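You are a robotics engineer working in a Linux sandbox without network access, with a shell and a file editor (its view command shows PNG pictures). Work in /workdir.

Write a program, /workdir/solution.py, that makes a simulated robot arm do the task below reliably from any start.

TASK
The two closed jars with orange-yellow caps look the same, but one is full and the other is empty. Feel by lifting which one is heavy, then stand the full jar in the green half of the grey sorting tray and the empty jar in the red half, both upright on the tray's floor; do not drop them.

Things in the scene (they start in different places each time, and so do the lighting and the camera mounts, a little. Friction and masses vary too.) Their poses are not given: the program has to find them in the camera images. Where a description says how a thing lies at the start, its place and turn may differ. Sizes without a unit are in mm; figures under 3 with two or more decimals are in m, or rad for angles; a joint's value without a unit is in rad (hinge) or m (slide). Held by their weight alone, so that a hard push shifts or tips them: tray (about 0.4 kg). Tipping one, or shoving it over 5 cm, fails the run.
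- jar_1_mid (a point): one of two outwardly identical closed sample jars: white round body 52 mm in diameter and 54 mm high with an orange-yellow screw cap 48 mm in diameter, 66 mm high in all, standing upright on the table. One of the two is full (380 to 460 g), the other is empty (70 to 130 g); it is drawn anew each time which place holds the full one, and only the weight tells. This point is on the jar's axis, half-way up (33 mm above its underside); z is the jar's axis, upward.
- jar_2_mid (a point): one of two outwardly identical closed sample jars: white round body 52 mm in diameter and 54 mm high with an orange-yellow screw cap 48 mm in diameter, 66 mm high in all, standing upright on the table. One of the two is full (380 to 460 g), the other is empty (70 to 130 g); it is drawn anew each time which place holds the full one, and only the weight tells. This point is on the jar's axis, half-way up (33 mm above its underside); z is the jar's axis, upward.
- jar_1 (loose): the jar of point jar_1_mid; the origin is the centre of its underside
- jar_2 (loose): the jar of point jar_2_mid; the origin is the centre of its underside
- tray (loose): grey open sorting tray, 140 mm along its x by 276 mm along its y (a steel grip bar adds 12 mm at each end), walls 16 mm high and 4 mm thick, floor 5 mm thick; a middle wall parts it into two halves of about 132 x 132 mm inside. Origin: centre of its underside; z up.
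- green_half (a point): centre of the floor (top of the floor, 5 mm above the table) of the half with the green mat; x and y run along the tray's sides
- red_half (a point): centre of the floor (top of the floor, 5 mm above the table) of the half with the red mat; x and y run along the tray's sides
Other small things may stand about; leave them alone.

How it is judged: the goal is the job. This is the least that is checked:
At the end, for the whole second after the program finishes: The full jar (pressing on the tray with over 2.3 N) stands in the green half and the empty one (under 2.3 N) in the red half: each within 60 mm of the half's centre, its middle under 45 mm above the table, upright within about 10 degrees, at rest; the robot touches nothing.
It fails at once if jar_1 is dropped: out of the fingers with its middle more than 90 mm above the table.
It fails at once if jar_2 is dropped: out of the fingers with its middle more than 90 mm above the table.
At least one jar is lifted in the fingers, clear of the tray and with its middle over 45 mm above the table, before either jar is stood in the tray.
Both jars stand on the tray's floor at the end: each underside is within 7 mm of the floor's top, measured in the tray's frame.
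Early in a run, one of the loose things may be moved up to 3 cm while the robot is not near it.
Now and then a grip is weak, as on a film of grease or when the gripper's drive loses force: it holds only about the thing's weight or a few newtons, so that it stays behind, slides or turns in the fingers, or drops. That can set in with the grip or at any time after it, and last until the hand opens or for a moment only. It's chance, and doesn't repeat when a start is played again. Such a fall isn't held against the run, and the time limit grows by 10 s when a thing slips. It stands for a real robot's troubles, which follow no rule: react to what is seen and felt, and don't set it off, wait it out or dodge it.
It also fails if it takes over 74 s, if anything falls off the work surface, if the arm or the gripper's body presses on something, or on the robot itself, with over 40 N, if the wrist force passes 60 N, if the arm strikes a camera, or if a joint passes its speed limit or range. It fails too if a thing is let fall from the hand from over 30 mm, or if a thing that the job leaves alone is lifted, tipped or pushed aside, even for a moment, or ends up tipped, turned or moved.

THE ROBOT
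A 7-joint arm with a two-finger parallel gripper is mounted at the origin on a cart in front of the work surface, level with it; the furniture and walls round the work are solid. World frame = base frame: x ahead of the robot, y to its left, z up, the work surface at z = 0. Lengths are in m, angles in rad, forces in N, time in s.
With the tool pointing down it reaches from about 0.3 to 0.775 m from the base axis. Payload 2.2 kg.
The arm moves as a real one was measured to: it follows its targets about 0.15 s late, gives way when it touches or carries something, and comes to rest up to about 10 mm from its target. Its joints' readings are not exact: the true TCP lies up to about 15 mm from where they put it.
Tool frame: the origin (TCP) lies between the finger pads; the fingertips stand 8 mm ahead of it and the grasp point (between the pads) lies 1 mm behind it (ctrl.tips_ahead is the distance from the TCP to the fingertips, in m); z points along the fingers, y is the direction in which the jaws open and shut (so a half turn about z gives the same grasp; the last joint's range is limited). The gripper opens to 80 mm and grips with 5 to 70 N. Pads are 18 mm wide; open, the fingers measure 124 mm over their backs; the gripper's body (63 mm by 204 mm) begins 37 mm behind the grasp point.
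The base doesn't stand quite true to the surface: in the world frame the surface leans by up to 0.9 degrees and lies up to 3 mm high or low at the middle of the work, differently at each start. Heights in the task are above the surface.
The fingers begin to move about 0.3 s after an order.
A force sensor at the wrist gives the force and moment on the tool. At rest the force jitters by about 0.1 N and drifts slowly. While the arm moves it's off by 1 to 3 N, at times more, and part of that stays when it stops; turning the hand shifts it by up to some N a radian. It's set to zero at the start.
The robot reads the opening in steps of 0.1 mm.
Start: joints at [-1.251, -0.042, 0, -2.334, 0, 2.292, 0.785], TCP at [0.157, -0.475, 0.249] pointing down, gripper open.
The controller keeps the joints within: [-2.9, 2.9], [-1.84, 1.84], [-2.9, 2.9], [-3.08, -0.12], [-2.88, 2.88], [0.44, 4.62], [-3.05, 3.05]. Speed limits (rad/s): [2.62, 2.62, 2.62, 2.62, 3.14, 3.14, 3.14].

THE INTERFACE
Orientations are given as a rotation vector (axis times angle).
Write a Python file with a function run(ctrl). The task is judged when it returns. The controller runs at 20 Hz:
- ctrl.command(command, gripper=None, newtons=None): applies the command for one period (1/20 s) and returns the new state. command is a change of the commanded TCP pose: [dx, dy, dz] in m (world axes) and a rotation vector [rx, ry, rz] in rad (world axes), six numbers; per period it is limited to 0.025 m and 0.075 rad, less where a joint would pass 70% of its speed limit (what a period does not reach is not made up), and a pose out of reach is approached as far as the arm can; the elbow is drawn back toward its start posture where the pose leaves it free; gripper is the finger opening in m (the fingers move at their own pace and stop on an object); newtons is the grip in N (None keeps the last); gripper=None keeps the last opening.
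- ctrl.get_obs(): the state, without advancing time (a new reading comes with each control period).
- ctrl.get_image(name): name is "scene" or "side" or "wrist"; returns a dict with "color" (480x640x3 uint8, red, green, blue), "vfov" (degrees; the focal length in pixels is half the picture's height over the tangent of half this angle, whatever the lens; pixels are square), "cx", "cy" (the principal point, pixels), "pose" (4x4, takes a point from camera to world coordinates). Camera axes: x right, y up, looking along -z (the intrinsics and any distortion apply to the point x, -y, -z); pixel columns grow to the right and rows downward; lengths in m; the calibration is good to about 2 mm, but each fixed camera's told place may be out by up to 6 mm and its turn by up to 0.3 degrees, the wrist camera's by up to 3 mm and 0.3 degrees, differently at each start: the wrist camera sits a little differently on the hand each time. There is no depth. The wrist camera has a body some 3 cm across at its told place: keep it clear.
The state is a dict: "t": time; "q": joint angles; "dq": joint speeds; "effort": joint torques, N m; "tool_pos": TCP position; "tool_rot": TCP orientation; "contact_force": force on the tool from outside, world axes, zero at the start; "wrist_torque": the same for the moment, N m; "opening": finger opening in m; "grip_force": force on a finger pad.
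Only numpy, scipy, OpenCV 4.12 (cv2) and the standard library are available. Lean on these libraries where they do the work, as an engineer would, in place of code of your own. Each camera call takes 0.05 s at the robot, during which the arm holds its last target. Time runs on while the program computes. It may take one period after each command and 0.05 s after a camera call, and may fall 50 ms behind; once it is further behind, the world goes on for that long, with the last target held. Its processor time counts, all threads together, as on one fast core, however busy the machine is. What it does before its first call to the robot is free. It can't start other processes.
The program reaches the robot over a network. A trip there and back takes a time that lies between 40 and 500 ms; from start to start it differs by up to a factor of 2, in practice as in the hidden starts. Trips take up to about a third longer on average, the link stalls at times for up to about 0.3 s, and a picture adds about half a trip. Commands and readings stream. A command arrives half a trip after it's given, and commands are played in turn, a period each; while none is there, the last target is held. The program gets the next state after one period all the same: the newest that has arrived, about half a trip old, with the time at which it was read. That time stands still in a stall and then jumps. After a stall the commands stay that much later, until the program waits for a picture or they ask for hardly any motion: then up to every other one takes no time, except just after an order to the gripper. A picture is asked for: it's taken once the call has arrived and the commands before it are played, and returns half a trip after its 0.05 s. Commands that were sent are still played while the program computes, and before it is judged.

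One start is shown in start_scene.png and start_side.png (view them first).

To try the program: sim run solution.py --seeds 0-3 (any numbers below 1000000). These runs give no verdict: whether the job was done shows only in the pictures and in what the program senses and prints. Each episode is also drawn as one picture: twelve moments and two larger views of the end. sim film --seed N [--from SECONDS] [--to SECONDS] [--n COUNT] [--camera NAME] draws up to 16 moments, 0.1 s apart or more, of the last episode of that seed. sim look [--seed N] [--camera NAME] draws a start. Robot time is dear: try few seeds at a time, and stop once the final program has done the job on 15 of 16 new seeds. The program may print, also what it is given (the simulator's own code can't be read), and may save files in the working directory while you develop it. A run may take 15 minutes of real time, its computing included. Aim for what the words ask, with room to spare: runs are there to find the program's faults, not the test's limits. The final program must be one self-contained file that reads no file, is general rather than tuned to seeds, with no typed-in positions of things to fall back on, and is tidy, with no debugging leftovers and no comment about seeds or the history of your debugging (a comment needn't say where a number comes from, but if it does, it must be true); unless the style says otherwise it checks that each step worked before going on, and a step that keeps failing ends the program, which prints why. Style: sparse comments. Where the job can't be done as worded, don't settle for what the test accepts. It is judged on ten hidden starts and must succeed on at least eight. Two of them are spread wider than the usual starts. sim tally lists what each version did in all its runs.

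View /workdir/start_scene.png

View /workdir/start_side.png

```bash
cd /workdir; ls -la; sim --help; sim run --help; sim look --help; sim film --help; nproc; python3 -c "import cv2,scipy;print(cv2.__version__,scipy.__version__)"
```

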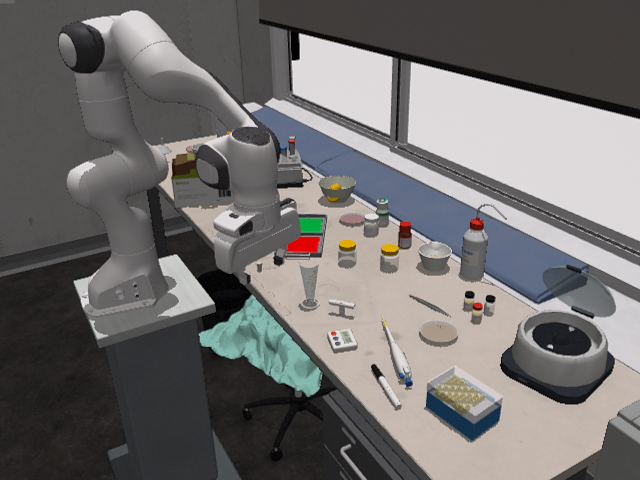

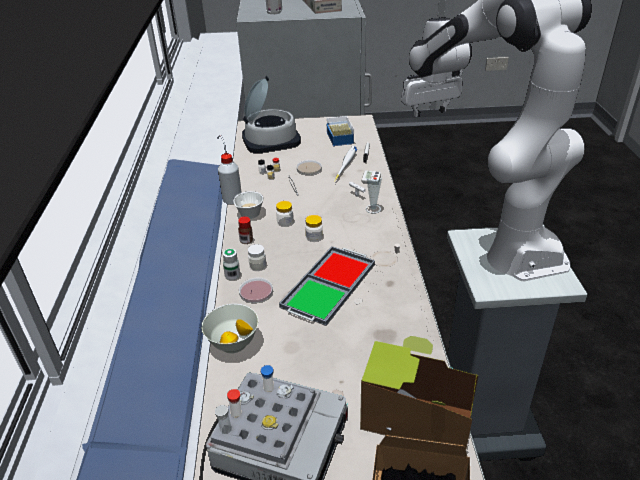

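```text
total 948
drwxr-xr-x  3 agent agent   4096 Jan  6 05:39 .
drwxr-xr-x 23 root  root    4096 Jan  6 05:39 ..
drwxr-xr-x  2 agent agent   4096 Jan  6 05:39 pics
-rw-r--r--  1 agent agent 432989 Jan  1  1970 start_scene.png
-rw-r--r--  1 agent agent 521610 Jan  1  1970 start_side.png
usage: sim [-h] {run,look,film,tally} ...

positional arguments:
  {run,look,film,tally}

options:
  -h, --help            show this help message and exit
usage: sim run [-h] [--seeds SEEDS] [--film] program

positional arguments:
  program

options:
  -h, --help     show this help message and exit
  --seeds SEEDS
  --film
usage: sim look [-h] [--seed SEED] [--camera CAMERA]

options:
  -h, --help       show this help message and exit
  --seed SEED
  --camera CAMERA
usage: sim film [-h] [--seed SEED] [--from START] [--to STOP] [--n N]
                [--camera CAMERA]

options:
  -h, --help       show this help message and exit
  --seed SEED
  --from START
  --to STOP
  --n N
  --camera CAMERA
4
4.12.0 1.16.1
```

```bash
cd /workdir; for s in 0 1 2 3 4 5 6 7; do sim look --seed $s --camera side; done; sim look --seed 0 --camera wrist; ls pics; sim tally
```

```text
picture: /workdir/pics/look_1.png
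picture: /workdir/pics/look_2.png
picture: /workdir/pics/look_3.png
picture: /workdir/pics/look_4.png
picture: /workdir/pics/look_5.png
picture: /workdir/pics/look_6.png
picture: /workdir/pics/look_7.png
picture: /workdir/pics/look_8.png
picture: /workdir/pics/look_9.png
look_1.png
look_2.png
look_3.png
look_4.png
look_5.png
look_6.png
look_7.png
look_8.png
look_9.png
no runs yet
```

```bash
cd /workdir; python3 -c "
import cv2,numpy as np
im=[cv2.imread(f'pics/look_{i}.png') for i in range(1,10)]
print([i.shape for i in im])
cv2.imwrite('m.png',np.vstack([np.hstack(im[i:i+3]) for i in (0,3,6)]))"
```

View /workdir/m.png

```text
[(480, 640, 3), (480, 640, 3), (480, 640, 3), (480, 640, 3), (480, 640, 3), (480, 640, 3), (480, 640, 3), (480, 640, 3), (480, 640, 3)]
```

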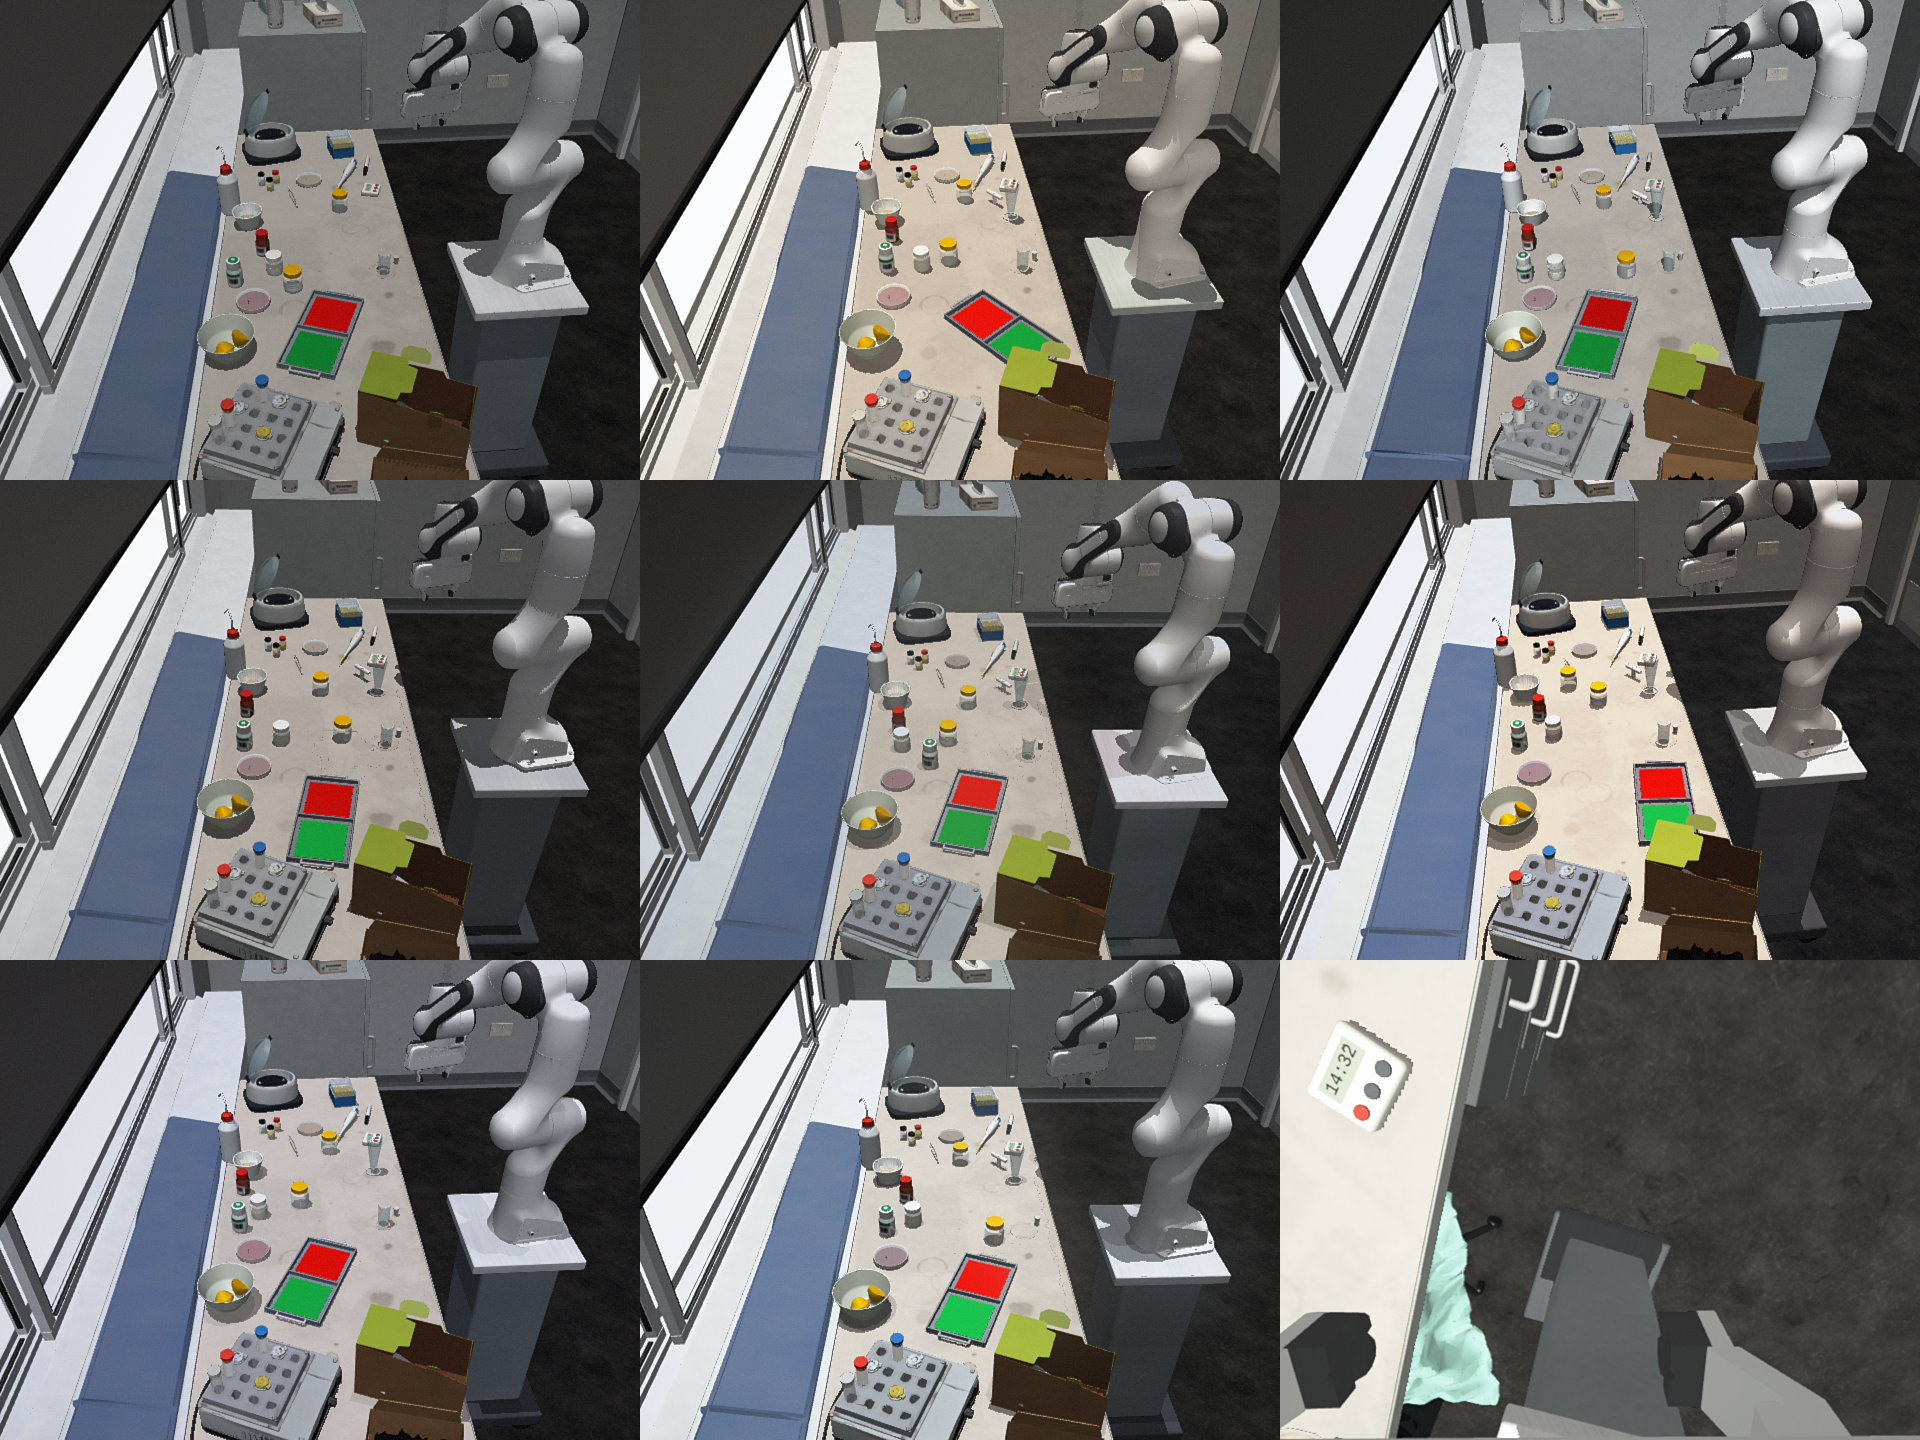

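```bash
cd /workdir; mkdir -p d; cat > probe.py <<'E'
import numpy as np, cv2, pickle, time, os
from scipy.spatial.transform import Rotation as R
def run(ctrl):
    np.set_printoptions(precision=4,suppress=True)
    o=ctrl.get_obs(); print(o, ctrl.tips_ahead)
    D=[]
    def snap(n):
        t=ctrl.get_obs()['t']
        im=ctrl.get_image(n); o=ctrl.get_obs(); D.append((n,im,o))
        print(n,t,o['t'],{k:v for k,v in im.items() if k!='color'},o['tool_pos'],o['tool_rot'],o['contact_force'])
    for n in('scene','side','wrist'): snap(n)
    p=np.array(o['tool_pos']); r=R.from_rotvec(o['tool_rot'])
    L=[]
    def go(P,yaw,T):
        nonlocal p,r
        r1=R.from_euler('z',yaw)*R.from_euler('x',np.pi)
        dp=np.array(P)-p; dr=(r1*r.inv()).as_rotvec(); n=int(T*20)
        s=np.linspace(0,1,n+1); s=s*s*(3-2*s)
        for d in np.diff(s):
            o=ctrl.command(np.r_[dp*d,dr*d]); L.append(o)
        for i in range(20): o=ctrl.command(np.zeros(6)); L.append(o)
        p=np.array(P); r=r1
        print('at',P,o['tool_pos']-p,(R.from_rotvec(o['tool_rot'])*r.inv()).as_rotvec(),o['q'])
    go([.35,-.25,.32],-.3,2); snap('wrist')
    go([.45,-.1,.32],0,1.5); snap('wrist')
    go([.45,.2,.32],0,1.5); snap('wrist');snap('scene');snap('side')
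    pickle.dump((D,L),open('d/probe_%d.pkl'%len(os.listdir('d')),'wb'))
E
sim run probe.py --seeds 0-1
```

```text
seed 0: ran (11.02 s)
  peaks (forces smoothed over 0.04 s; joint_speed as a share of its limit): {'wrist_N': 1.06, 'joint_speed': 0.19}
  printed:
    {'t': 0.0, 'q': array([-1.2511, -0.0424,  0.0002, -2.3363, -0.    ,  2.2923,  0.7854]), 'dq': array([-0.0013, -0.0004, -0.0009, -0.0002,  0.0006,  0.0017,  0.0001]), 'effort': array([ -0.0849, -26.8525,  -0.1101,  21.1596,   0.4689,   2.3929,
             0.0489]), 'tool_pos': array([ 0.157 , -0.4739,  0.2486]), 'tool_rot': array([-2.5461,  1.8388,  0.0021]), 'contact_force': array([0., 0., 0.]), 'wrist_torque': array([-0.0027, -0.0017, -0.004 ]), 'grip_force': 0.0, 'opening': 0.08054599999999999} 0.008
    scene 0.0 0.15 {'vfov': 43.205694830395096, 'cx': 322.328070437782, 'cy': 236.18535351797857, 'pose': array([[ 0.8647,  0.2498, -0.4358, -0.2705],
           [-0.5012,  0.371 , -0.7818, -1.463 ],
           [-0.0336,  0.8944,  0.446 ,  0.8362],
           [ 0.    ,  0.    ,  0.    ,  1.    ]])} [ 0.157  -0.4739  0.2486] [-2.5461  1.8388  0.002 ] [-0.0101  0.1001 -0.0553]
    side 0.15 0.3833 {'vfov': 44.451160024404025, 'cx': 332.50876966166925, 'cy': 242.40816075395236, 'pose': array([[-0.9975, -0.0485,  0.0518,  0.5808],
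           [ 0.0704, -0.5801,  0.8115,  1.2528],
           [-0.0093,  0.8131,  0.5821,  1.0239],
           [ 0.    ,  0.    ,  0.    ,  1.    ]])} [ 0.1569 -0.4739  0.2486] [-2.5461  1.8388  0.0021] [-0.0026 -0.0389 -0.0705]
    wrist 0.3833 0.575 {'vfov': 64.41157880095291, 'cx': 316.85458059436104, 'cy': 244.208487202198, 'pose': array([[-0.9494,  0.2986,  0.0972,  0.1552],
           [-0.314 , -0.9031, -0.293 , -0.5449],
           [ 0.0003, -0.3087,  0.9512,  0.3335],
           [ 0.    ,  0.    ,  0.    ,  1.    ]])} [ 0.157  -0.4739  0.2486] [-2.5461  1.8388  0.0021] [-0.0337  0.0887 -0.1398]
    at [0.35, -0.25, 0.32] [ 0.0028 -0.0028 -0.0039] [-0.0145 -0.0064 -0.0116] [-0.7809 -0.3411  0.1544 -2.463   0.0516  2.1388  0.4345]
    wrist 3.575 3.8167 {'vfov': 64.41157880095291, 'cx': 316.85458059436104, 'cy': 244.208487202198, 'pose': array([[-0.3065,  0.9083,  0.2848,  0.4085],
           [-0.9518, -0.2955, -0.0819, -0.2947],
           [ 0.0098, -0.2962,  0.9551,  0.4022],
           [ 0.    ,  0.    ,  0.    ,  1.    ]])} [ 0.353  -0.2524  0.3163] [ 3.094  -0.4845  0.0166] [-0.6121 -0.0145 -0.1211]
    at [0.45, -0.1, 0.32] [-0.0013 -0.0005 -0.001 ] [-0.0029 -0.0167  0.0102] [-0.4155 -0.2665  0.1862 -2.3836  0.0593  2.1376  0.5084]
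    wrist 6.325 6.5333 {'vfov': 64.41157880095291, 'cx': 316.85458059436104, 'cy': 244.208487202198, 'pose': array([[ 0.0094,  0.9567,  0.2908,  0.5143],
           [-1.    ,  0.0086,  0.004 , -0.1235],
           [ 0.0013, -0.2908,  0.9568,  0.4052],
           [ 0.    ,  0.    ,  0.    ,  1.    ]])} [ 0.4488 -0.1001  0.319 ] [-3.141  -0.0149 -0.0275] [-1.1304 -0.4994  0.0944]
    at [0.45, 0.2, 0.32] [-0.0018 -0.0011 -0.0008] [ 0.0147 -0.0098  0.0073] [ 0.0923 -0.1771  0.3112 -2.2858  0.0753  2.1305  1.1379]
    wrist 9.025 9.25 {'vfov': 64.41157880095291, 'cx': 316.85458059436104, 'cy': 244.208487202198, 'pose': array([[ 0.007 ,  0.9545,  0.2983,  0.5143],
           [-0.9999,  0.011 , -0.0118,  0.1742],
           [-0.0146, -0.2981,  0.9544,  0.4044],
           [ 0.    ,  0.    ,  0.    ,  1.    ]])} [0.4481 0.199  0.3191] [-3.1265 -0.0115 -0.0145] [-1.0559 -0.3697  0.1309]
    scene 9.25 9.45 {'vfov': 43.205694830395096, 'cx': 322.328070437782, 'cy': 236.18535351797857, 'pose': array([[ 0.8647,  0.2498, -0.4358, -0.2705],
           [-0.5012,  0.371 , -0.7818, -1.463 ],
           [-0.0336,  0.8944,  0.446 ,  0.8362],
           [ 0.    ,  0.    ,  0.    ,  1.    ]])} [0.448  0.1991 0.3191] [-3.1263 -0.0116 -0.014 ] [-0.9716 -0.3479  0.015 ]
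    side 9.45 9.6667 {'vfov': 44.451160024404025, 'cx': 332.50876966166925, 'cy': 242.40816075395236, 'pose': array([[-0.9975, -0.0485,  0.0518,  0.5808],
           [ 0.0704, -0.5801,  0.8115,  1.2528],
           [-0.0093,  0.8131,  0.5821,  1.0239],
           [ 0.    ,  0.    ,  0.    ,  1.    ]])} [0.448  0.1991 0.3191] [-3.1262 -0.0116 -0.0139] [-1.1602 -0.4942 -0.0217]
seed 1: ran (11.01 s)
  peaks (forces smoothed over 0.04 s; joint_speed as a share of its limit): {'wrist_N': 1.07, 'joint_speed': 0.19}
  printed:
    {'t': 0.0, 'q': array([-1.2511, -0.0424,  0.0001, -2.3364,  0.    ,  2.2924,  0.7854]), 'dq': array([-0.0012, -0.0002,  0.0012,  0.0009,  0.0008,  0.0007,  0.0003]), 'effort': array([  0.3217, -26.9496,   0.3103,  21.1182,   0.4706,   2.3872,
             0.048 ]), 'tool_pos': array([ 0.1569, -0.4739,  0.2486]), 'tool_rot': array([-2.546 ,  1.8389,  0.002 ]), 'contact_force': array([0., 0., 0.]), 'wrist_torque': array([ 0.004 , -0.009 ,  0.0027]), 'grip_force': 0.0, 'opening': 0.08054599999999999} 0.008
    scene 0.0 0.15 {'vfov': 43.205694830395096, 'cx': 322.328070437782, 'cy': 236.18535351797857, 'pose': array([[ 0.8676,  0.2381, -0.4366, -0.2439],
           [-0.4971,  0.3922, -0.774 , -1.4368],
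           [-0.013 ,  0.8885,  0.4586,  0.8578],
           [ 0.    ,  0.    ,  0.    ,  1.    ]])} [ 0.1569 -0.4739  0.2486] [-2.5461  1.8388  0.0021] [0.0433 0.0471 0.0123]
    side 0.15 0.375 {'vfov': 44.451160024404025, 'cx': 332.50876966166925, 'cy': 242.40816075395236, 'pose': array([[-0.9966, -0.043 ,  0.0701,  0.6109],
           [ 0.082 , -0.5811,  0.8097,  1.2672],
           [ 0.0059,  0.8127,  0.5827,  1.0307],
           [ 0.    ,  0.    ,  0.    ,  1.    ]])} [ 0.1569 -0.4739  0.2486] [-2.546   1.8389  0.002 ] [-0.0786 -0.0509 -0.1449]
    wrist 0.375 0.5917 {'vfov': 64.41157880095291, 'cx': 316.85458059436104, 'cy': 244.208487202198, 'pose': array([[-0.9494,  0.2985,  0.0972,  0.1552],
           [-0.314 , -0.9031, -0.293 , -0.5449],
           [ 0.0003, -0.3087,  0.9512,  0.3335],
           [ 0.    ,  0.    ,  0.    ,  1.    ]])} [ 0.1569 -0.4739  0.2486] [-2.546   1.8389  0.002 ] [-0.0939  0.0032 -0.0089]
    at [0.35, -0.25, 0.32] [ 0.0028 -0.0028 -0.0039] [-0.0144 -0.0065 -0.0115] [-0.7805 -0.341   0.154  -2.463   0.0516  2.1388  0.4345]
    wrist 3.575 3.8083 {'vfov': 64.41157880095291, 'cx': 316.85458059436104, 'cy': 244.208487202198, 'pose': array([[-0.3064,  0.9083,  0.2848,  0.4085],
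           [-0.9518, -0.2954, -0.0819, -0.2947],
           [ 0.0098, -0.2962,  0.9551,  0.4022],
           [ 0.    ,  0.    ,  0.    ,  1.    ]])} [ 0.3531 -0.2524  0.3163] [ 3.094  -0.4845  0.0166] [ 0.1938  0.6746 -0.1986]
    at [0.45, -0.1, 0.32] [-0.0013 -0.0005 -0.0009] [-0.0035 -0.0166  0.0104] [-0.4177 -0.2665  0.1884 -2.3835  0.0592  2.1376  0.5082]
    wrist 6.2917 6.525 {'vfov': 64.41157880095291, 'cx': 316.85458059436104, 'cy': 244.208487202198, 'pose': array([[ 0.0094,  0.9567,  0.2908,  0.5143],
           [-1.    ,  0.0086,  0.0041, -0.1235],
           [ 0.0014, -0.2908,  0.9568,  0.4052],
           [ 0.    ,  0.    ,  0.    ,  1.    ]])} [ 0.4488 -0.1001  0.3191] [-3.1411 -0.015  -0.0275] [ 0.2576  0.5034 -0.0499]
    at [0.45, 0.2, 0.32] [-0.0018 -0.0011 -0.0008] [ 0.0147 -0.0097  0.0073] [ 0.0914 -0.177   0.3121 -2.2857  0.0754  2.1304  1.1377]
    wrist 9.0167 9.25 {'vfov': 64.41157880095291, 'cx': 316.85458059436104, 'cy': 244.208487202198, 'pose': array([[ 0.007 ,  0.9545,  0.2983,  0.5143],
           [-0.9999,  0.011 , -0.0118,  0.1742],
           [-0.0146, -0.2982,  0.9544,  0.4044],
           [ 0.    ,  0.    ,  0.    ,  1.    ]])} [0.4481 0.199  0.3191] [-3.1266 -0.0116 -0.0144] [0.354  0.859  0.0476]
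    scene 9.25 9.4333 {'vfov': 43.205694830395096, 'cx': 322.328070437782, 'cy': 236.18535351797857, 'pose': array([[ 0.8676,  0.2381, -0.4366, -0.2439],
           [-0.4971,  0.3922, -0.774 , -1.4368],
           [-0.013 ,  0.8885,  0.4586,  0.8578],
           [ 0.    ,  0.    ,  0.    ,  1.    ]])} [0.4481 0.1991 0.3191] [-3.1263 -0.0116 -0.014 ] [0.2586 0.8576 0.029 ]
    side 9.4333 9.6667 {'vfov': 44.451160024404025, 'cx': 332.50876966166925, 'cy': 242.40816075395236, 'pose': array([[-0.9966, -0.043 ,  0.0701,  0.6109],
           [ 0.082 , -0.5811,  0.8097,  1.2672],
           [ 0.0059,  0.8127,  0.5827,  1.0307],
           [ 0.    ,  0.    ,  0.    ,  1.    ]])} [0.4481 0.1991 0.319 ] [-3.1262 -0.0116 -0.0138] [0.2348 0.8156 0.0013]
seed 0 drawn, picture: /workdir/pics/film_2_0.png
seed 1 drawn, picture: /workdir/pics/film_2_1.png
2 run
```

```bash
cd /workdir; python3 -c "
import cv2,numpy as np,pickle
rows=[]
for k in (0,1):
    D,L=pickle.load(open(f'd/probe_{k}.pkl','rb'))
    im=[d[1]['color'][...,::-1] for d in D]
    rows+= [np.hstack(im[3:6]),np.hstack([im[0],im[6],im[7]])]
cv2.imwrite('m.png',np.vstack(rows))
for o in L[::3]: print(round(o['t'],2),o['tool_pos'].round(4),o['contact_force'].round(2))
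"
```

View /workdir/m.png

```text
0.62 [ 0.157  -0.4739  0.2486] [ 0.02 -0.03  0.11]
0.77 [ 0.157  -0.4739  0.2486] [-0.11 -0.01 -0.01]
0.92 [ 0.1576 -0.4737  0.2486] [-0.27 -0.14 -0.3 ]
1.08 [ 0.1636 -0.4708  0.2479] [-0.83  0.44  0.22]
1.23 [ 0.1763 -0.4626  0.2485] [ 0.07 -0.23 -0.48]
1.37 [ 0.192  -0.4481  0.2532] [-0.49  1.8  -1.13]
1.53 [ 0.2122 -0.4248  0.2621] [-1.22  0.84 -0.69]
1.67 [ 0.23   -0.4035  0.2694] [ 0.56 -1.03  0.22]
1.82 [ 0.2517 -0.378   0.2776] [-0.86  0.54 -1.16]
1.96 [ 0.2723 -0.3535  0.2854] [ 0.92 -1.34 -0.29]
2.13 [ 0.2966 -0.3244  0.2949] [-1.21  0.34  0.93]
2.27 [ 0.3134 -0.3039  0.3014] [-0.55  0.98  1.02]
2.43 [ 0.3306 -0.2815  0.3072] [ 0.08  0.51 -1.16]
2.58 [ 0.342  -0.2662  0.3112] [-0.92  0.23  0.26]
2.73 [ 0.3494 -0.2572  0.3143] [-0.05  0.93 -1.11]
2.88 [ 0.3527 -0.2534  0.3153] [-0.56 -0.15 -0.11]
3.03 [ 0.3524 -0.2536  0.3154] [-0.63 -0.46  0.03]
3.17 [ 0.3522 -0.2538  0.3156] [-0.82 -0.24 -0.42]
3.33 [ 0.3525 -0.2533  0.3158] [-0.51 -0.38 -0.16]
3.48 [ 0.3527 -0.2529  0.316 ] [-0.79 -0.07 -0.12]
3.87 [ 0.3531 -0.2523  0.3164] [-0.8  -0.15 -0.24]
4.0 [ 0.3531 -0.2522  0.3164] [-1.1   0.01 -0.19]
4.17 [ 0.3541 -0.2507  0.3164] [-1.28 -1.31 -0.07]
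4.32 [ 0.3593 -0.243   0.3164] [-0.94 -0.59 -0.02]
4.46 [ 0.3681 -0.2296  0.3163] [-0.16  0.12 -0.92]
4.62 [ 0.3805 -0.2087  0.3163] [-0.77 -0.88 -0.19]
4.77 [ 0.3936 -0.186   0.3176] [-2.08 -2.    0.34]
4.92 [ 0.4073 -0.1615  0.3195] [-0.54  0.05  0.99]
5.07 [ 0.4195 -0.1412  0.32  ] [-0.51 -0.99 -1.66]
5.22 [ 0.4322 -0.1222  0.3196] [ 0.41 -1.31 -0.01]
5.37 [ 0.4413 -0.1097  0.3192] [-0.95  0.05  0.22]
5.53 [ 0.4472 -0.1021  0.3188] [-0.77 -0.21  0.5 ]
5.67 [ 0.4485 -0.1011  0.3185] [-0.61 -0.22  0.09]
5.8 [ 0.4484 -0.1017  0.3186] [-0.93 -0.39 -0.11]
5.97 [ 0.4485 -0.1014  0.319 ] [-0.71 -0.46  0.34]
6.1 [ 0.4486 -0.1009  0.3191] [-0.86 -0.    0.04]
6.27 [ 0.4486 -0.1006  0.3191] [-1.12 -0.57 -0.08]
6.63 [ 0.4488 -0.0999  0.319 ] [-1.05 -0.2   0.03]
6.78 [ 0.4489 -0.0996  0.319 ] [-1.11 -0.83 -0.06]
6.93 [ 0.4503 -0.0928  0.319 ] [-1.17 -1.14  0.77]
7.09 [ 0.4536 -0.0705  0.3185] [-1.52 -0.16  0.99]
7.22 [ 0.456  -0.0431  0.3172] [-0.69 -0.59 -0.05]
7.38 [ 0.4576 -0.0029  0.3158] [ 0.1  -0.41 -0.11]
7.54 [0.4552 0.0479 0.315 ] [-0.45  0.69 -0.6 ]
7.68 [0.4509 0.0896 0.3162] [-2.76 -0.15  0.15]
7.83 [0.4465 0.1294 0.32  ] [-0.87  0.93  0.32]
7.98 [0.4443 0.1632 0.3212] [-2.8  -0.25  0.22]
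8.13 [0.4448 0.1874 0.3202] [-1.63  0.07 -0.08]
8.29 [0.4466 0.1992 0.3187] [-0.48  0.5  -0.3 ]
8.44 [0.4482 0.1991 0.3182] [-1.32 -0.61  0.02]
8.59 [0.4485 0.1983 0.3188] [-0.88 -0.44 -0.13]
8.72 [0.4483 0.1989 0.3192] [-0.71 -0.26  0.18]
8.88 [0.4481 0.1991 0.3193] [-0.99 -0.41 -0.24]
9.03 [0.4482 0.1989 0.3192] [-0.97 -0.43  0.19]
```

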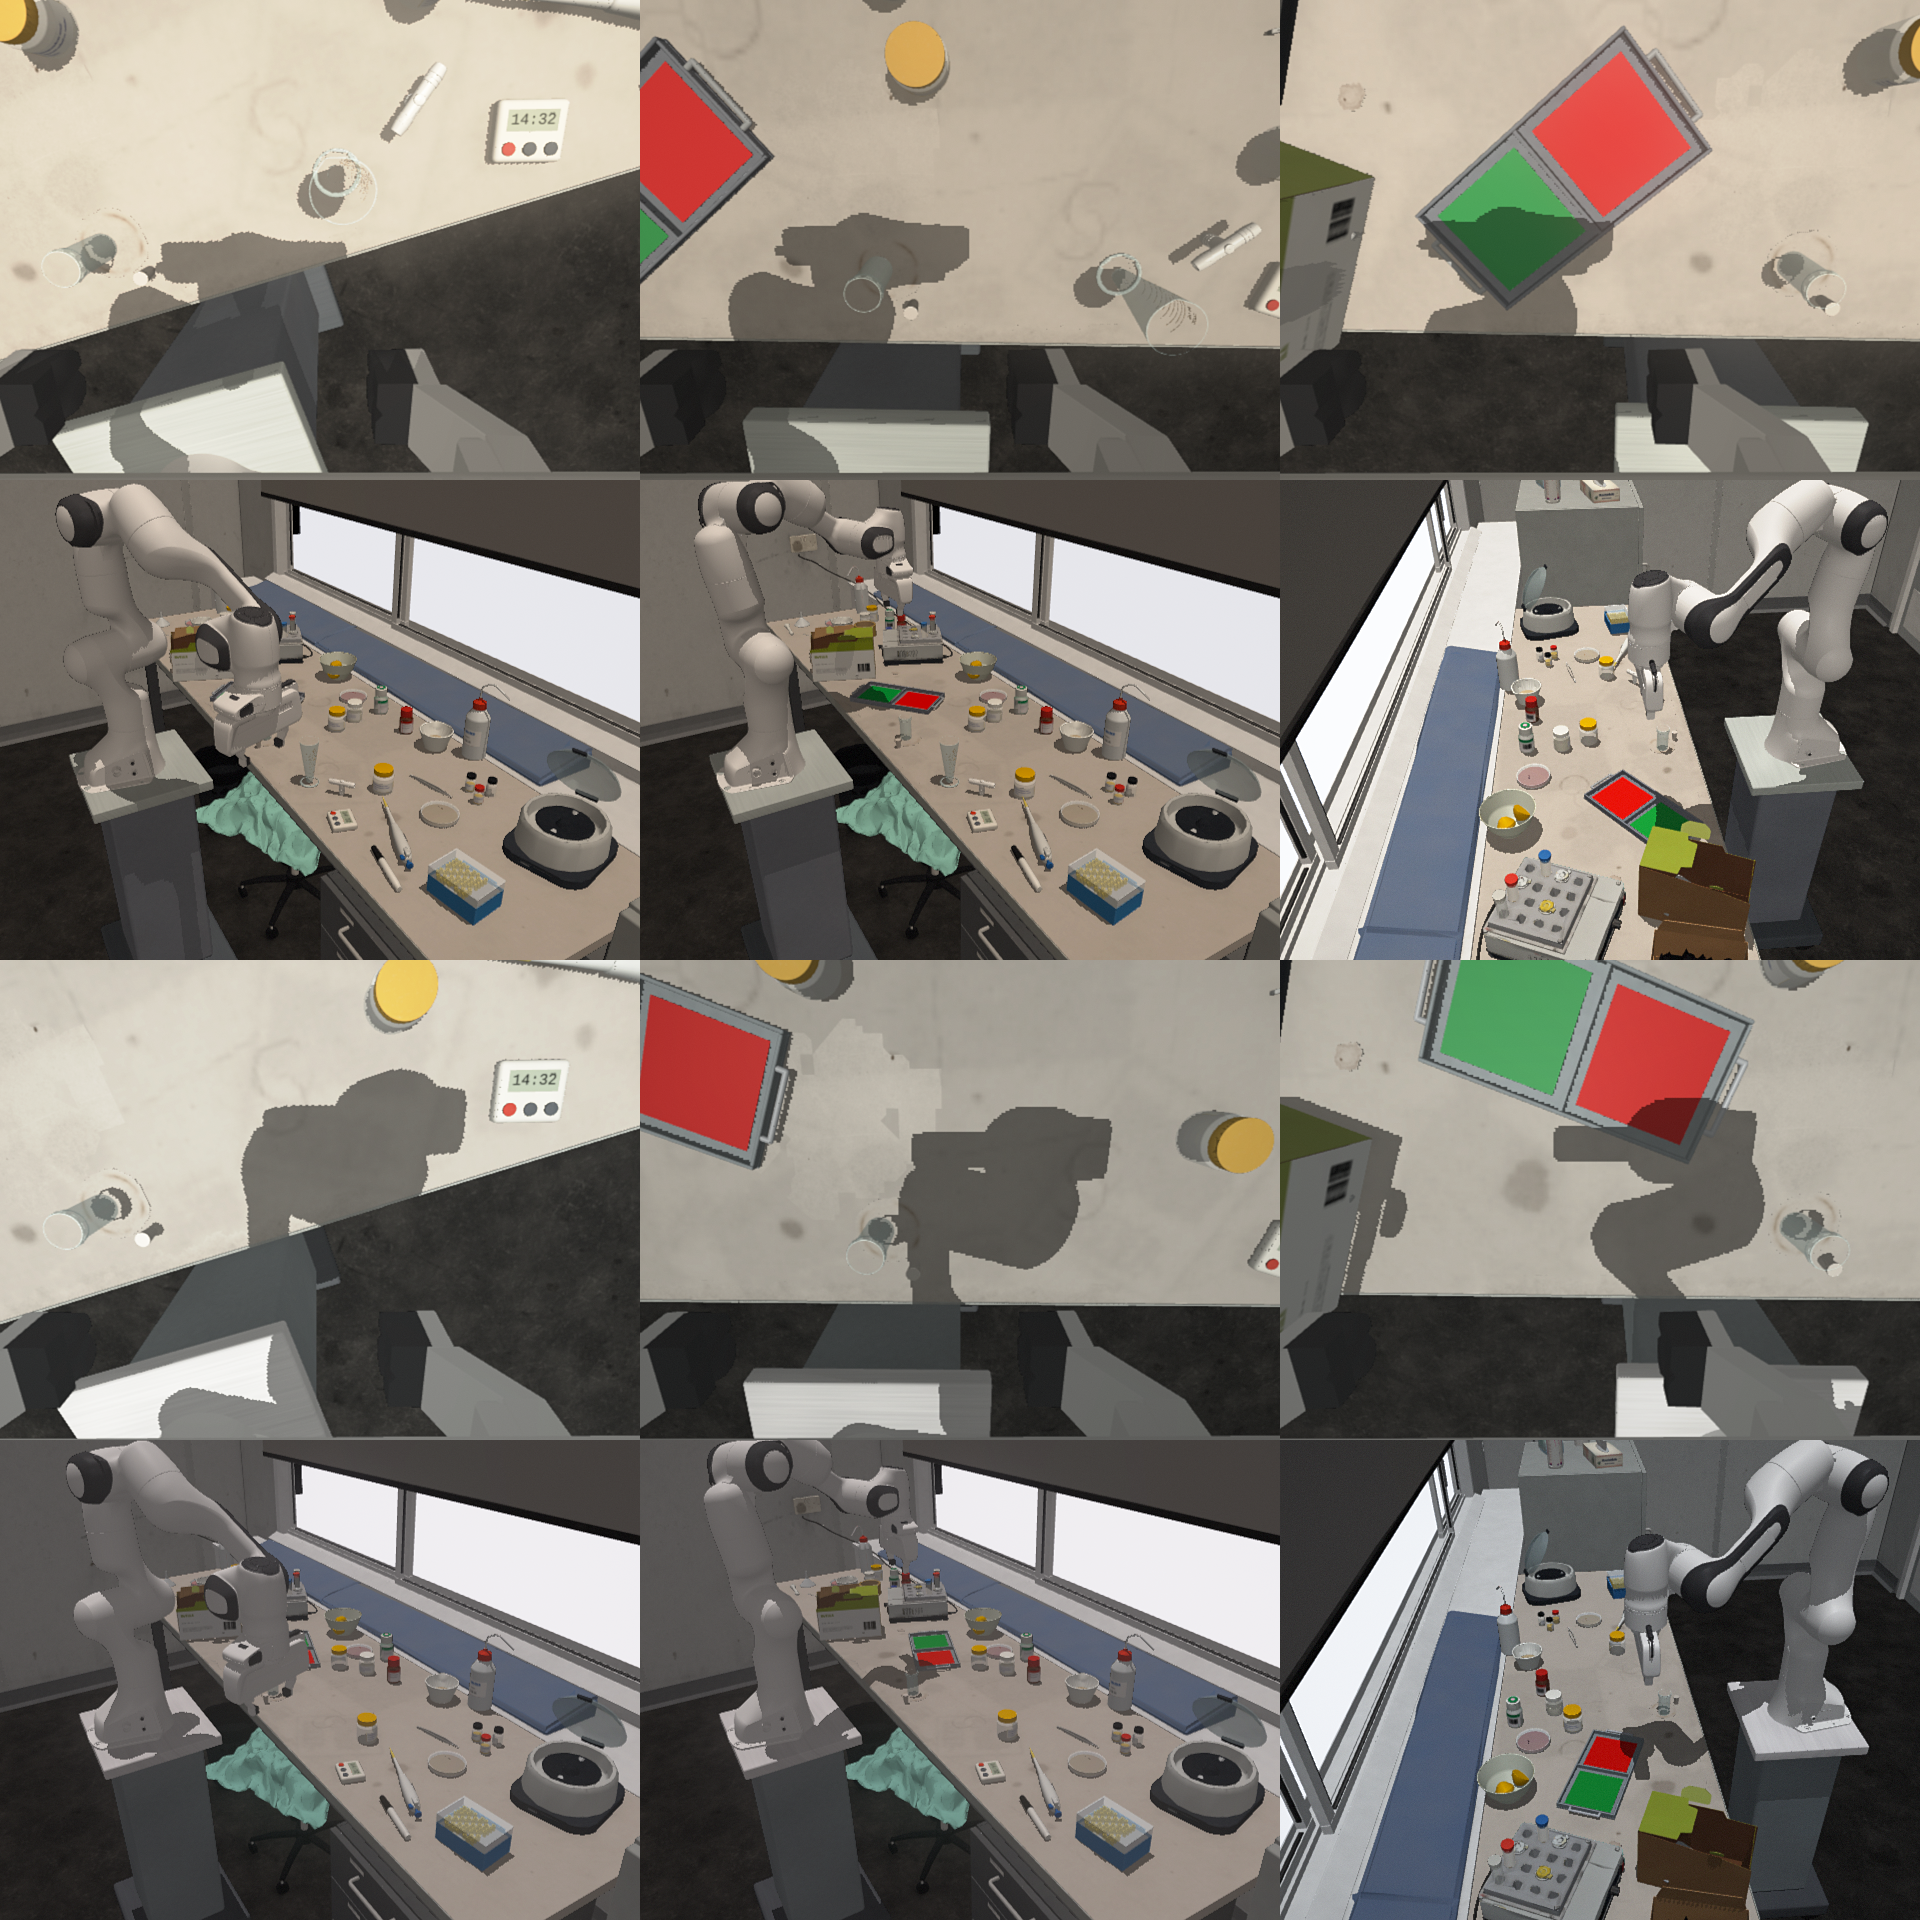

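```bash
cd /workdir; cat > vis.py <<'E'
import numpy as np, cv2
from scipy.optimize import least_squares
class View:
    def __init__(s,im):
        s.rgb=im['color']; s.hsv=cv2.cvtColor(s.rgb,cv2.COLOR_RGB2HSV)
        s.f=240/np.tan(np.radians(im['vfov'])/2); s.c=np.array([im['cx'],im['cy']])
        T=np.array(im['pose']); s.R=T[:3,:3]*[1,-1,-1]; s.p=T[:3,3]
    def project(s,P):
        q=(np.asarray(P)-s.p)@s.R
        return q[...,:2]/q[...,2:]*s.f+s.c
    def on_plane(s,uv,z):
        n=(np.asarray(uv,float)-s.c)/s.f
        d=np.concatenate([n,np.ones_like(n[...,:1])],-1)@s.R.T
        return s.p+d*((z-s.p[2])/d[...,2:])
A=np.linspace(0,2*np.pi,48,endpoint=False); U=np.c_[np.cos(A),np.sin(A)]
def cap_pts(top):
    r=np.c_[U*.024,np.zeros(48)]+top
    return np.r_[r,r-[0,0,.012]]
def caps(v):
    m=cv2.inRange(v.hsv,(13,110,50),(32,255,255))
    out=[]
    for c in cv2.findContours(m,cv2.RETR_EXTERNAL,cv2.CHAIN_APPROX_NONE)[0]:
        if cv2.contourArea(c)<40: continue
        c=c[:,0].astype(float); p=v.on_plane((c.min(0)+c.max(0))/2,.06)+[0,0,.006]
        if not .25<np.hypot(*p[:2])<.85: continue
        h=(c@U.T).max(0)+.5; e=(v.project(cap_pts(p))@U.T).max(0)-h
        out.append((p,np.sqrt(np.mean(e**2))*np.linalg.norm(p-v.p)/v.f))
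    return out
def mats(v):
    g=cv2.inRange(v.hsv,(55,110,40),(80,255,255)); r=cv2.inRange(v.hsv,(0,130,40),(6,255,255))|cv2.inRange(v.hsv,(172,130,40),(180,255,255))
    o=[]
    for m in(g,r):
        c=max(cv2.findContours(m,cv2.RETR_EXTERNAL,cv2.CHAIN_APPROX_NONE)[0],key=cv2.contourArea)
        o.append(cv2.minAreaRect((v.on_plane(c[:,0],.005)[:,:2]).astype(np.float32)))
    return o
E
cat > t.py <<'E'
from vis import *; import pickle
np.set_printoptions(precision=4,suppress=True)
for k in(0,1):
    D,L=pickle.load(open(f'd/probe_{k}.pkl','rb'))
    for n,im,o in D:
        v=View(im); print(n,[(p,round(e*1e3,1)) for p,e in caps(v)])
        try: print('    ',[np.r_[a,b,c] for a,b,c in mats(v)])
        except Exception as e: pass
E
python3 t.py
cat > probe2.py <<E
$(cat vis.py)
import pickle
from scipy.spatial.transform import Rotation as R
def run(ctrl):
    np.set_printoptions(precision=4,suppress=True)
    o=ctrl.get_obs(); D=[]
    def snap(n):
        im=ctrl.get_image(n); D.append((n,im,ctrl.get_obs())); return View(im)
    snap('scene'); v=snap('side')
    C=sorted(caps(v),key=lambda c:c[1]); print(C)
    J=sorted([c[0] for c in C if c[0][1]<.15][:2],key=lambda p:p[1]); M=mats(v); T=(np.array(M[0][0])+M[1][0])/2
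    p=np.array(o['tool_pos']); r=R.from_rotvec(o['tool_rot'])
    def go(P,yaw,T):
        nonlocal p,r
        r1=R.from_euler('z',yaw)*R.from_euler('x',np.pi)
        dp=np.array(P)-p; dr=(r1*r.inv()).as_rotvec(); n=int(T*20)
        s=np.linspace(0,1,n+1); s=s*s*(3-2*s)
        for d in np.diff(s): o=ctrl.command(np.r_[dp*d,dr*d])
        for i in range(6): o=ctrl.command(np.zeros(6))
        p=np.array(P); r=r1
    go([J[0][0]+.02,J[0][1],.3],0,2); snap('wrist')
    go([J[1][0]+.02,J[1][1],.3],0,1.2); snap('wrist')
    go([T[0]+.02,T[1]-.05,.3],0,1.2); snap('wrist');snap('scene');snap('side')
    go([J[1][0],J[1][1],.17],0,1.5); snap('wrist')
    pickle.dump(D,open('d/s_%d.pkl'%int(abs(J[0][1])*1e5),'wb'))
E
sim run probe2.py --seeds 0-5
```

```text
scene [(array([ 0.5008, -0.4167,  0.066 ]), np.float64(1.1)), (array([ 0.5685, -0.084 ,  0.066 ]), np.float64(1.1)), (array([0.756 , 0.2375, 0.066 ]), np.float64(4.8)), (array([0.3514, 0.6648, 0.066 ]), np.float64(20.2))]
     [array([ 0.7828, -0.0078,  0.0073,  0.0261, 58.6523]), array([ 1.0384, -0.1797,  0.0956,  0.0404, 46.7164])]
side [(array([0.3769, 0.5127, 0.066 ]), np.float64(124.4)), (array([0.7695, 0.2904, 0.066 ]), np.float64(5.4)), (array([0.7366, 0.2621, 0.066 ]), np.float64(5.0)), (array([ 0.5636, -0.0816,  0.066 ]), np.float64(1.1)), (array([ 0.4966, -0.4128,  0.066 ]), np.float64(1.8))]
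     [array([ 0.4076,  0.2665,  0.1136,  0.0987, 39.6805]), array([ 0.4897,  0.168 ,  0.1138,  0.1131, 40.1795])]
wrist []
wrist [(array([ 0.5549, -0.0975,  0.066 ]), np.float64(15.1))]
wrist [(array([ 0.5725, -0.0886,  0.066 ]), np.float64(1.1))]
     [array([ 0.3956,  0.2061,  0.0286,  0.0616, 76.9581]), array([ 0.4941,  0.1632,  0.1137,  0.1124, 39.2458])]
wrist [(array([0.4009, 0.48  , 0.066 ]), np.float64(20.9)), (array([0.4711, 0.3988, 0.066 ]), np.float64(20.5)), (array([0.4538, 0.4524, 0.066 ]), np.float64(10.5)), (array([0.4935, 0.4546, 0.066 ]), np.float64(28.0)), (array([ 0.5755, -0.0723,  0.066 ]), np.float64(17.7))]
     [array([ 0.4127,  0.272 ,  0.1133,  0.1129, 39.7819]), array([ 0.501 ,  0.1656,  0.1143,  0.1144, 39.7746])]
scene [(array([ 0.4926, -0.4327,  0.066 ]), np.float64(0.8)), (array([ 0.5685, -0.084 ,  0.066 ]), np.float64(1.1)), (array([0.756 , 0.2375, 0.066 ]), np.float64(4.8))]
     [array([ 0.4139,  0.288 ,  0.0998,  0.1135, 39.2417]), array([ 0.4986,  0.1794,  0.1049,  0.1128, 38.6595])]
side [(array([0.3719, 0.5131, 0.066 ]), np.float64(127.4)), (array([0.7695, 0.2904, 0.066 ]), np.float64(5.4)), (array([0.7366, 0.2621, 0.066 ]), np.float64(5.0)), (array([ 0.5636, -0.0816,  0.066 ]), np.float64(1.1)), (array([ 0.4886, -0.4322,  0.066 ]), np.float64(1.3))]
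     [array([ 0.4079,  0.2659,  0.1136,  0.0969, 39.9555]), array([ 0.4897,  0.168 ,  0.1138,  0.1131, 40.1795])]
scene [(array([ 0.4608, -0.37  ,  0.066 ]), np.float64(0.9)), (array([0.6257, 0.031 , 0.066 ]), np.float64(0.9)), (array([0.3805, 0.7064, 0.066 ]), np.float64(19.3))]
     [array([ 0.8266,  0.0526,  0.0083,  0.0201, 55.5505]), array([ 1.0583, -0.1635,  0.0892,  0.0412, 45.968 ])]
side [(array([0.3816, 0.5618, 0.066 ]), np.float64(96.7)), (array([0.7684, 0.2927, 0.066 ]), np.float64(5.9)), (array([0.7339, 0.2652, 0.066 ]), np.float64(5.2)), (array([0.6121, 0.0296, 0.066 ]), np.float64(0.9)), (array([ 0.4552, -0.3596,  0.066 ]), np.float64(1.7))]
     [array([ 0.5647,  0.2678,  0.1112,  0.1119, 69.7916]), array([ 0.5172,  0.1417,  0.1115,  0.1116, 69.5876])]
wrist []
wrist [(array([ 0.455, -0.388,  0.066]), np.float64(1.7))]
wrist [(array([ 0.4681, -0.381 ,  0.066 ]), np.float64(1.4)), (array([0.6023, 0.0124, 0.066 ]), np.float64(13.7))]
wrist [(array([0.6053, 0.0063, 0.066 ]), np.float64(20.8))]
     [array([ 0.579 ,  0.26  ,  0.1161,  0.116 , 69.9804]), array([ 0.5301,  0.1274,  0.1159,  0.1163, 69.6559])]
scene [(array([ 0.4702, -0.3583,  0.066 ]), np.float64(0.9)), (array([0.6257, 0.031 , 0.066 ]), np.float64(0.8))]
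     [array([ 0.5853,  0.2952,  0.1053,  0.1125, 68.4434]), array([ 0.5354,  0.1625,  0.1056,  0.113 , 68.5828])]
side [(array([0.377, 0.553, 0.066]), np.float64(104.2)), (array([0.7684, 0.2927, 0.066 ]), np.float64(5.9)), (array([0.7339, 0.2652, 0.066 ]), np.float64(5.2)), (array([0.6121, 0.0296, 0.066 ]), np.float64(0.9)), (array([ 0.462 , -0.3539,  0.066 ]), np.float64(4.1))]
     [array([ 0.5647,  0.2678,  0.1112,  0.1119, 69.7916]), array([ 0.5172,  0.1417,  0.1115,  0.1117, 69.5876])]
seed 0: ran (10.12 s)
  peaks (forces smoothed over 0.04 s; joint_speed as a share of its limit): {'wrist_N': 2.6, 'joint_speed': 0.28}
  printed:
    [(array([0.6121, 0.0296, 0.066 ]), np.float64(0.0008761077031867275)), (array([ 0.4552, -0.3596,  0.066 ]), np.float64(0.0017331042021965716)), (array([0.7339, 0.2652, 0.066 ]), np.float64(0.005207466464739849)), (array([0.7684, 0.2927, 0.066 ]), np.float64(0.0058890467257897965)), (array([0.3816, 0.5618, 0.066 ]), np.float64(0.09674320117418028))]
seed 1: ran (10.09 s)
  peaks (forces smoothed over 0.04 s; joint_speed as a share of its limit): {'wrist_N': 2.06, 'joint_speed': 0.22}
  printed:
    [(array([ 0.5636, -0.0816,  0.066 ]), np.float64(0.0011049463776132934)), (array([ 0.4966, -0.4128,  0.066 ]), np.float64(0.0018262697959880215)), (array([0.7366, 0.2621, 0.066 ]), np.float64(0.004980958955684396)), (array([0.7695, 0.2904, 0.066 ]), np.float64(0.005362014380839267)), (array([0.3769, 0.5127, 0.066 ]), np.float64(0.12438587007399717))]
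seed 2: ran (9.98 s)
  peaks (forces smoothed over 0.04 s; joint_speed as a share of its limit): {'wrist_N': 2.08, 'joint_speed': 0.3}
  printed:
    [(array([ 0.4901, -0.0001,  0.066 ]), np.float64(0.0006937033035296055)), (array([ 0.5306, -0.35  ,  0.066 ]), np.float64(0.001004494374421982)), (array([0.7455, 0.269 , 0.066 ]), np.float64(0.005278872459046743)), (array([0.7796, 0.2974, 0.066 ]), np.float64(0.0055333930822908306)), (array([0.3897, 0.5641, 0.066 ]), np.float64(0.10679716698210645))]
seed 3: ran (9.82 s)
  peaks (forces smoothed over 0.04 s; joint_speed as a share of its limit): {'wrist_N': 1.98, 'joint_speed': 0.23}
  printed:
    [(array([ 0.4803, -0.0616,  0.066 ]), np.float64(0.0009357438429123459)), (array([ 0.5348, -0.2994,  0.066 ]), np.float64(0.001030432191995868)), (array([0.7371, 0.2511, 0.066 ]), np.float64(0.004829411801327163)), (array([0.7724, 0.2794, 0.066 ]), np.float64(0.005065893648398311)), (array([0.3895, 0.6214, 0.066 ]), np.float64(0.055376774433353364))]
seed 4: ran (9.96 s)
  peaks (forces smoothed over 0.04 s; joint_speed as a share of its limit): {'wrist_N': 1.41, 'joint_speed': 0.19}
  printed:
    [(array([ 0.5875, -0.0956,  0.066 ]), np.float64(0.0008923104655080198)), (array([ 0.5234, -0.2845,  0.066 ]), np.float64(0.0009479983003501396)), (array([0.7386, 0.2647, 0.066 ]), np.float64(0.0051408960631968295)), (array([0.7716, 0.2924, 0.066 ]), np.float64(0.0059748143594871355)), (array([0.3863, 0.55  , 0.066 ]), np.float64(0.09060278908689474))]
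seed 5: ran (10.44 s)
  peaks (forces smoothed over 0.04 s; joint_speed as a share of its limit): {'wrist_N': 2.9, 'joint_speed': 0.34}
  printed:
    [(array([ 0.5281, -0.2356,  0.066 ]), np.float64(0.0009062262257524859)), (array([ 0.6166, -0.332 ,  0.066 ]), np.float64(0.0014140629290068638)), (array([0.7387, 0.2575, 0.066 ]), np.float64(0.005096404598947769)), (array([0.772 , 0.2841, 0.066 ]), np.float64(0.005723735791913987)), (array([0.3944, 0.3921, 0.066 ]), np.float64(0.04823833677045515)), (array([0.3884, 0.5715, 0.066 ]), np.float64(0.09639685592014399))]
seed 0 drawn, picture: /workdir/pics/film_8_0.png
seed 1 drawn, picture: /workdir/pics/film_8_1.png
seed 2 drawn, picture: /workdir/pics/film_8_2.png
seed 3 drawn, picture: /workdir/pics/film_8_3.png
seed 4 drawn, picture: /workdir/pics/film_8_4.png
seed 5 drawn, picture: /workdir/pics/film_8_5.png
6 run
```

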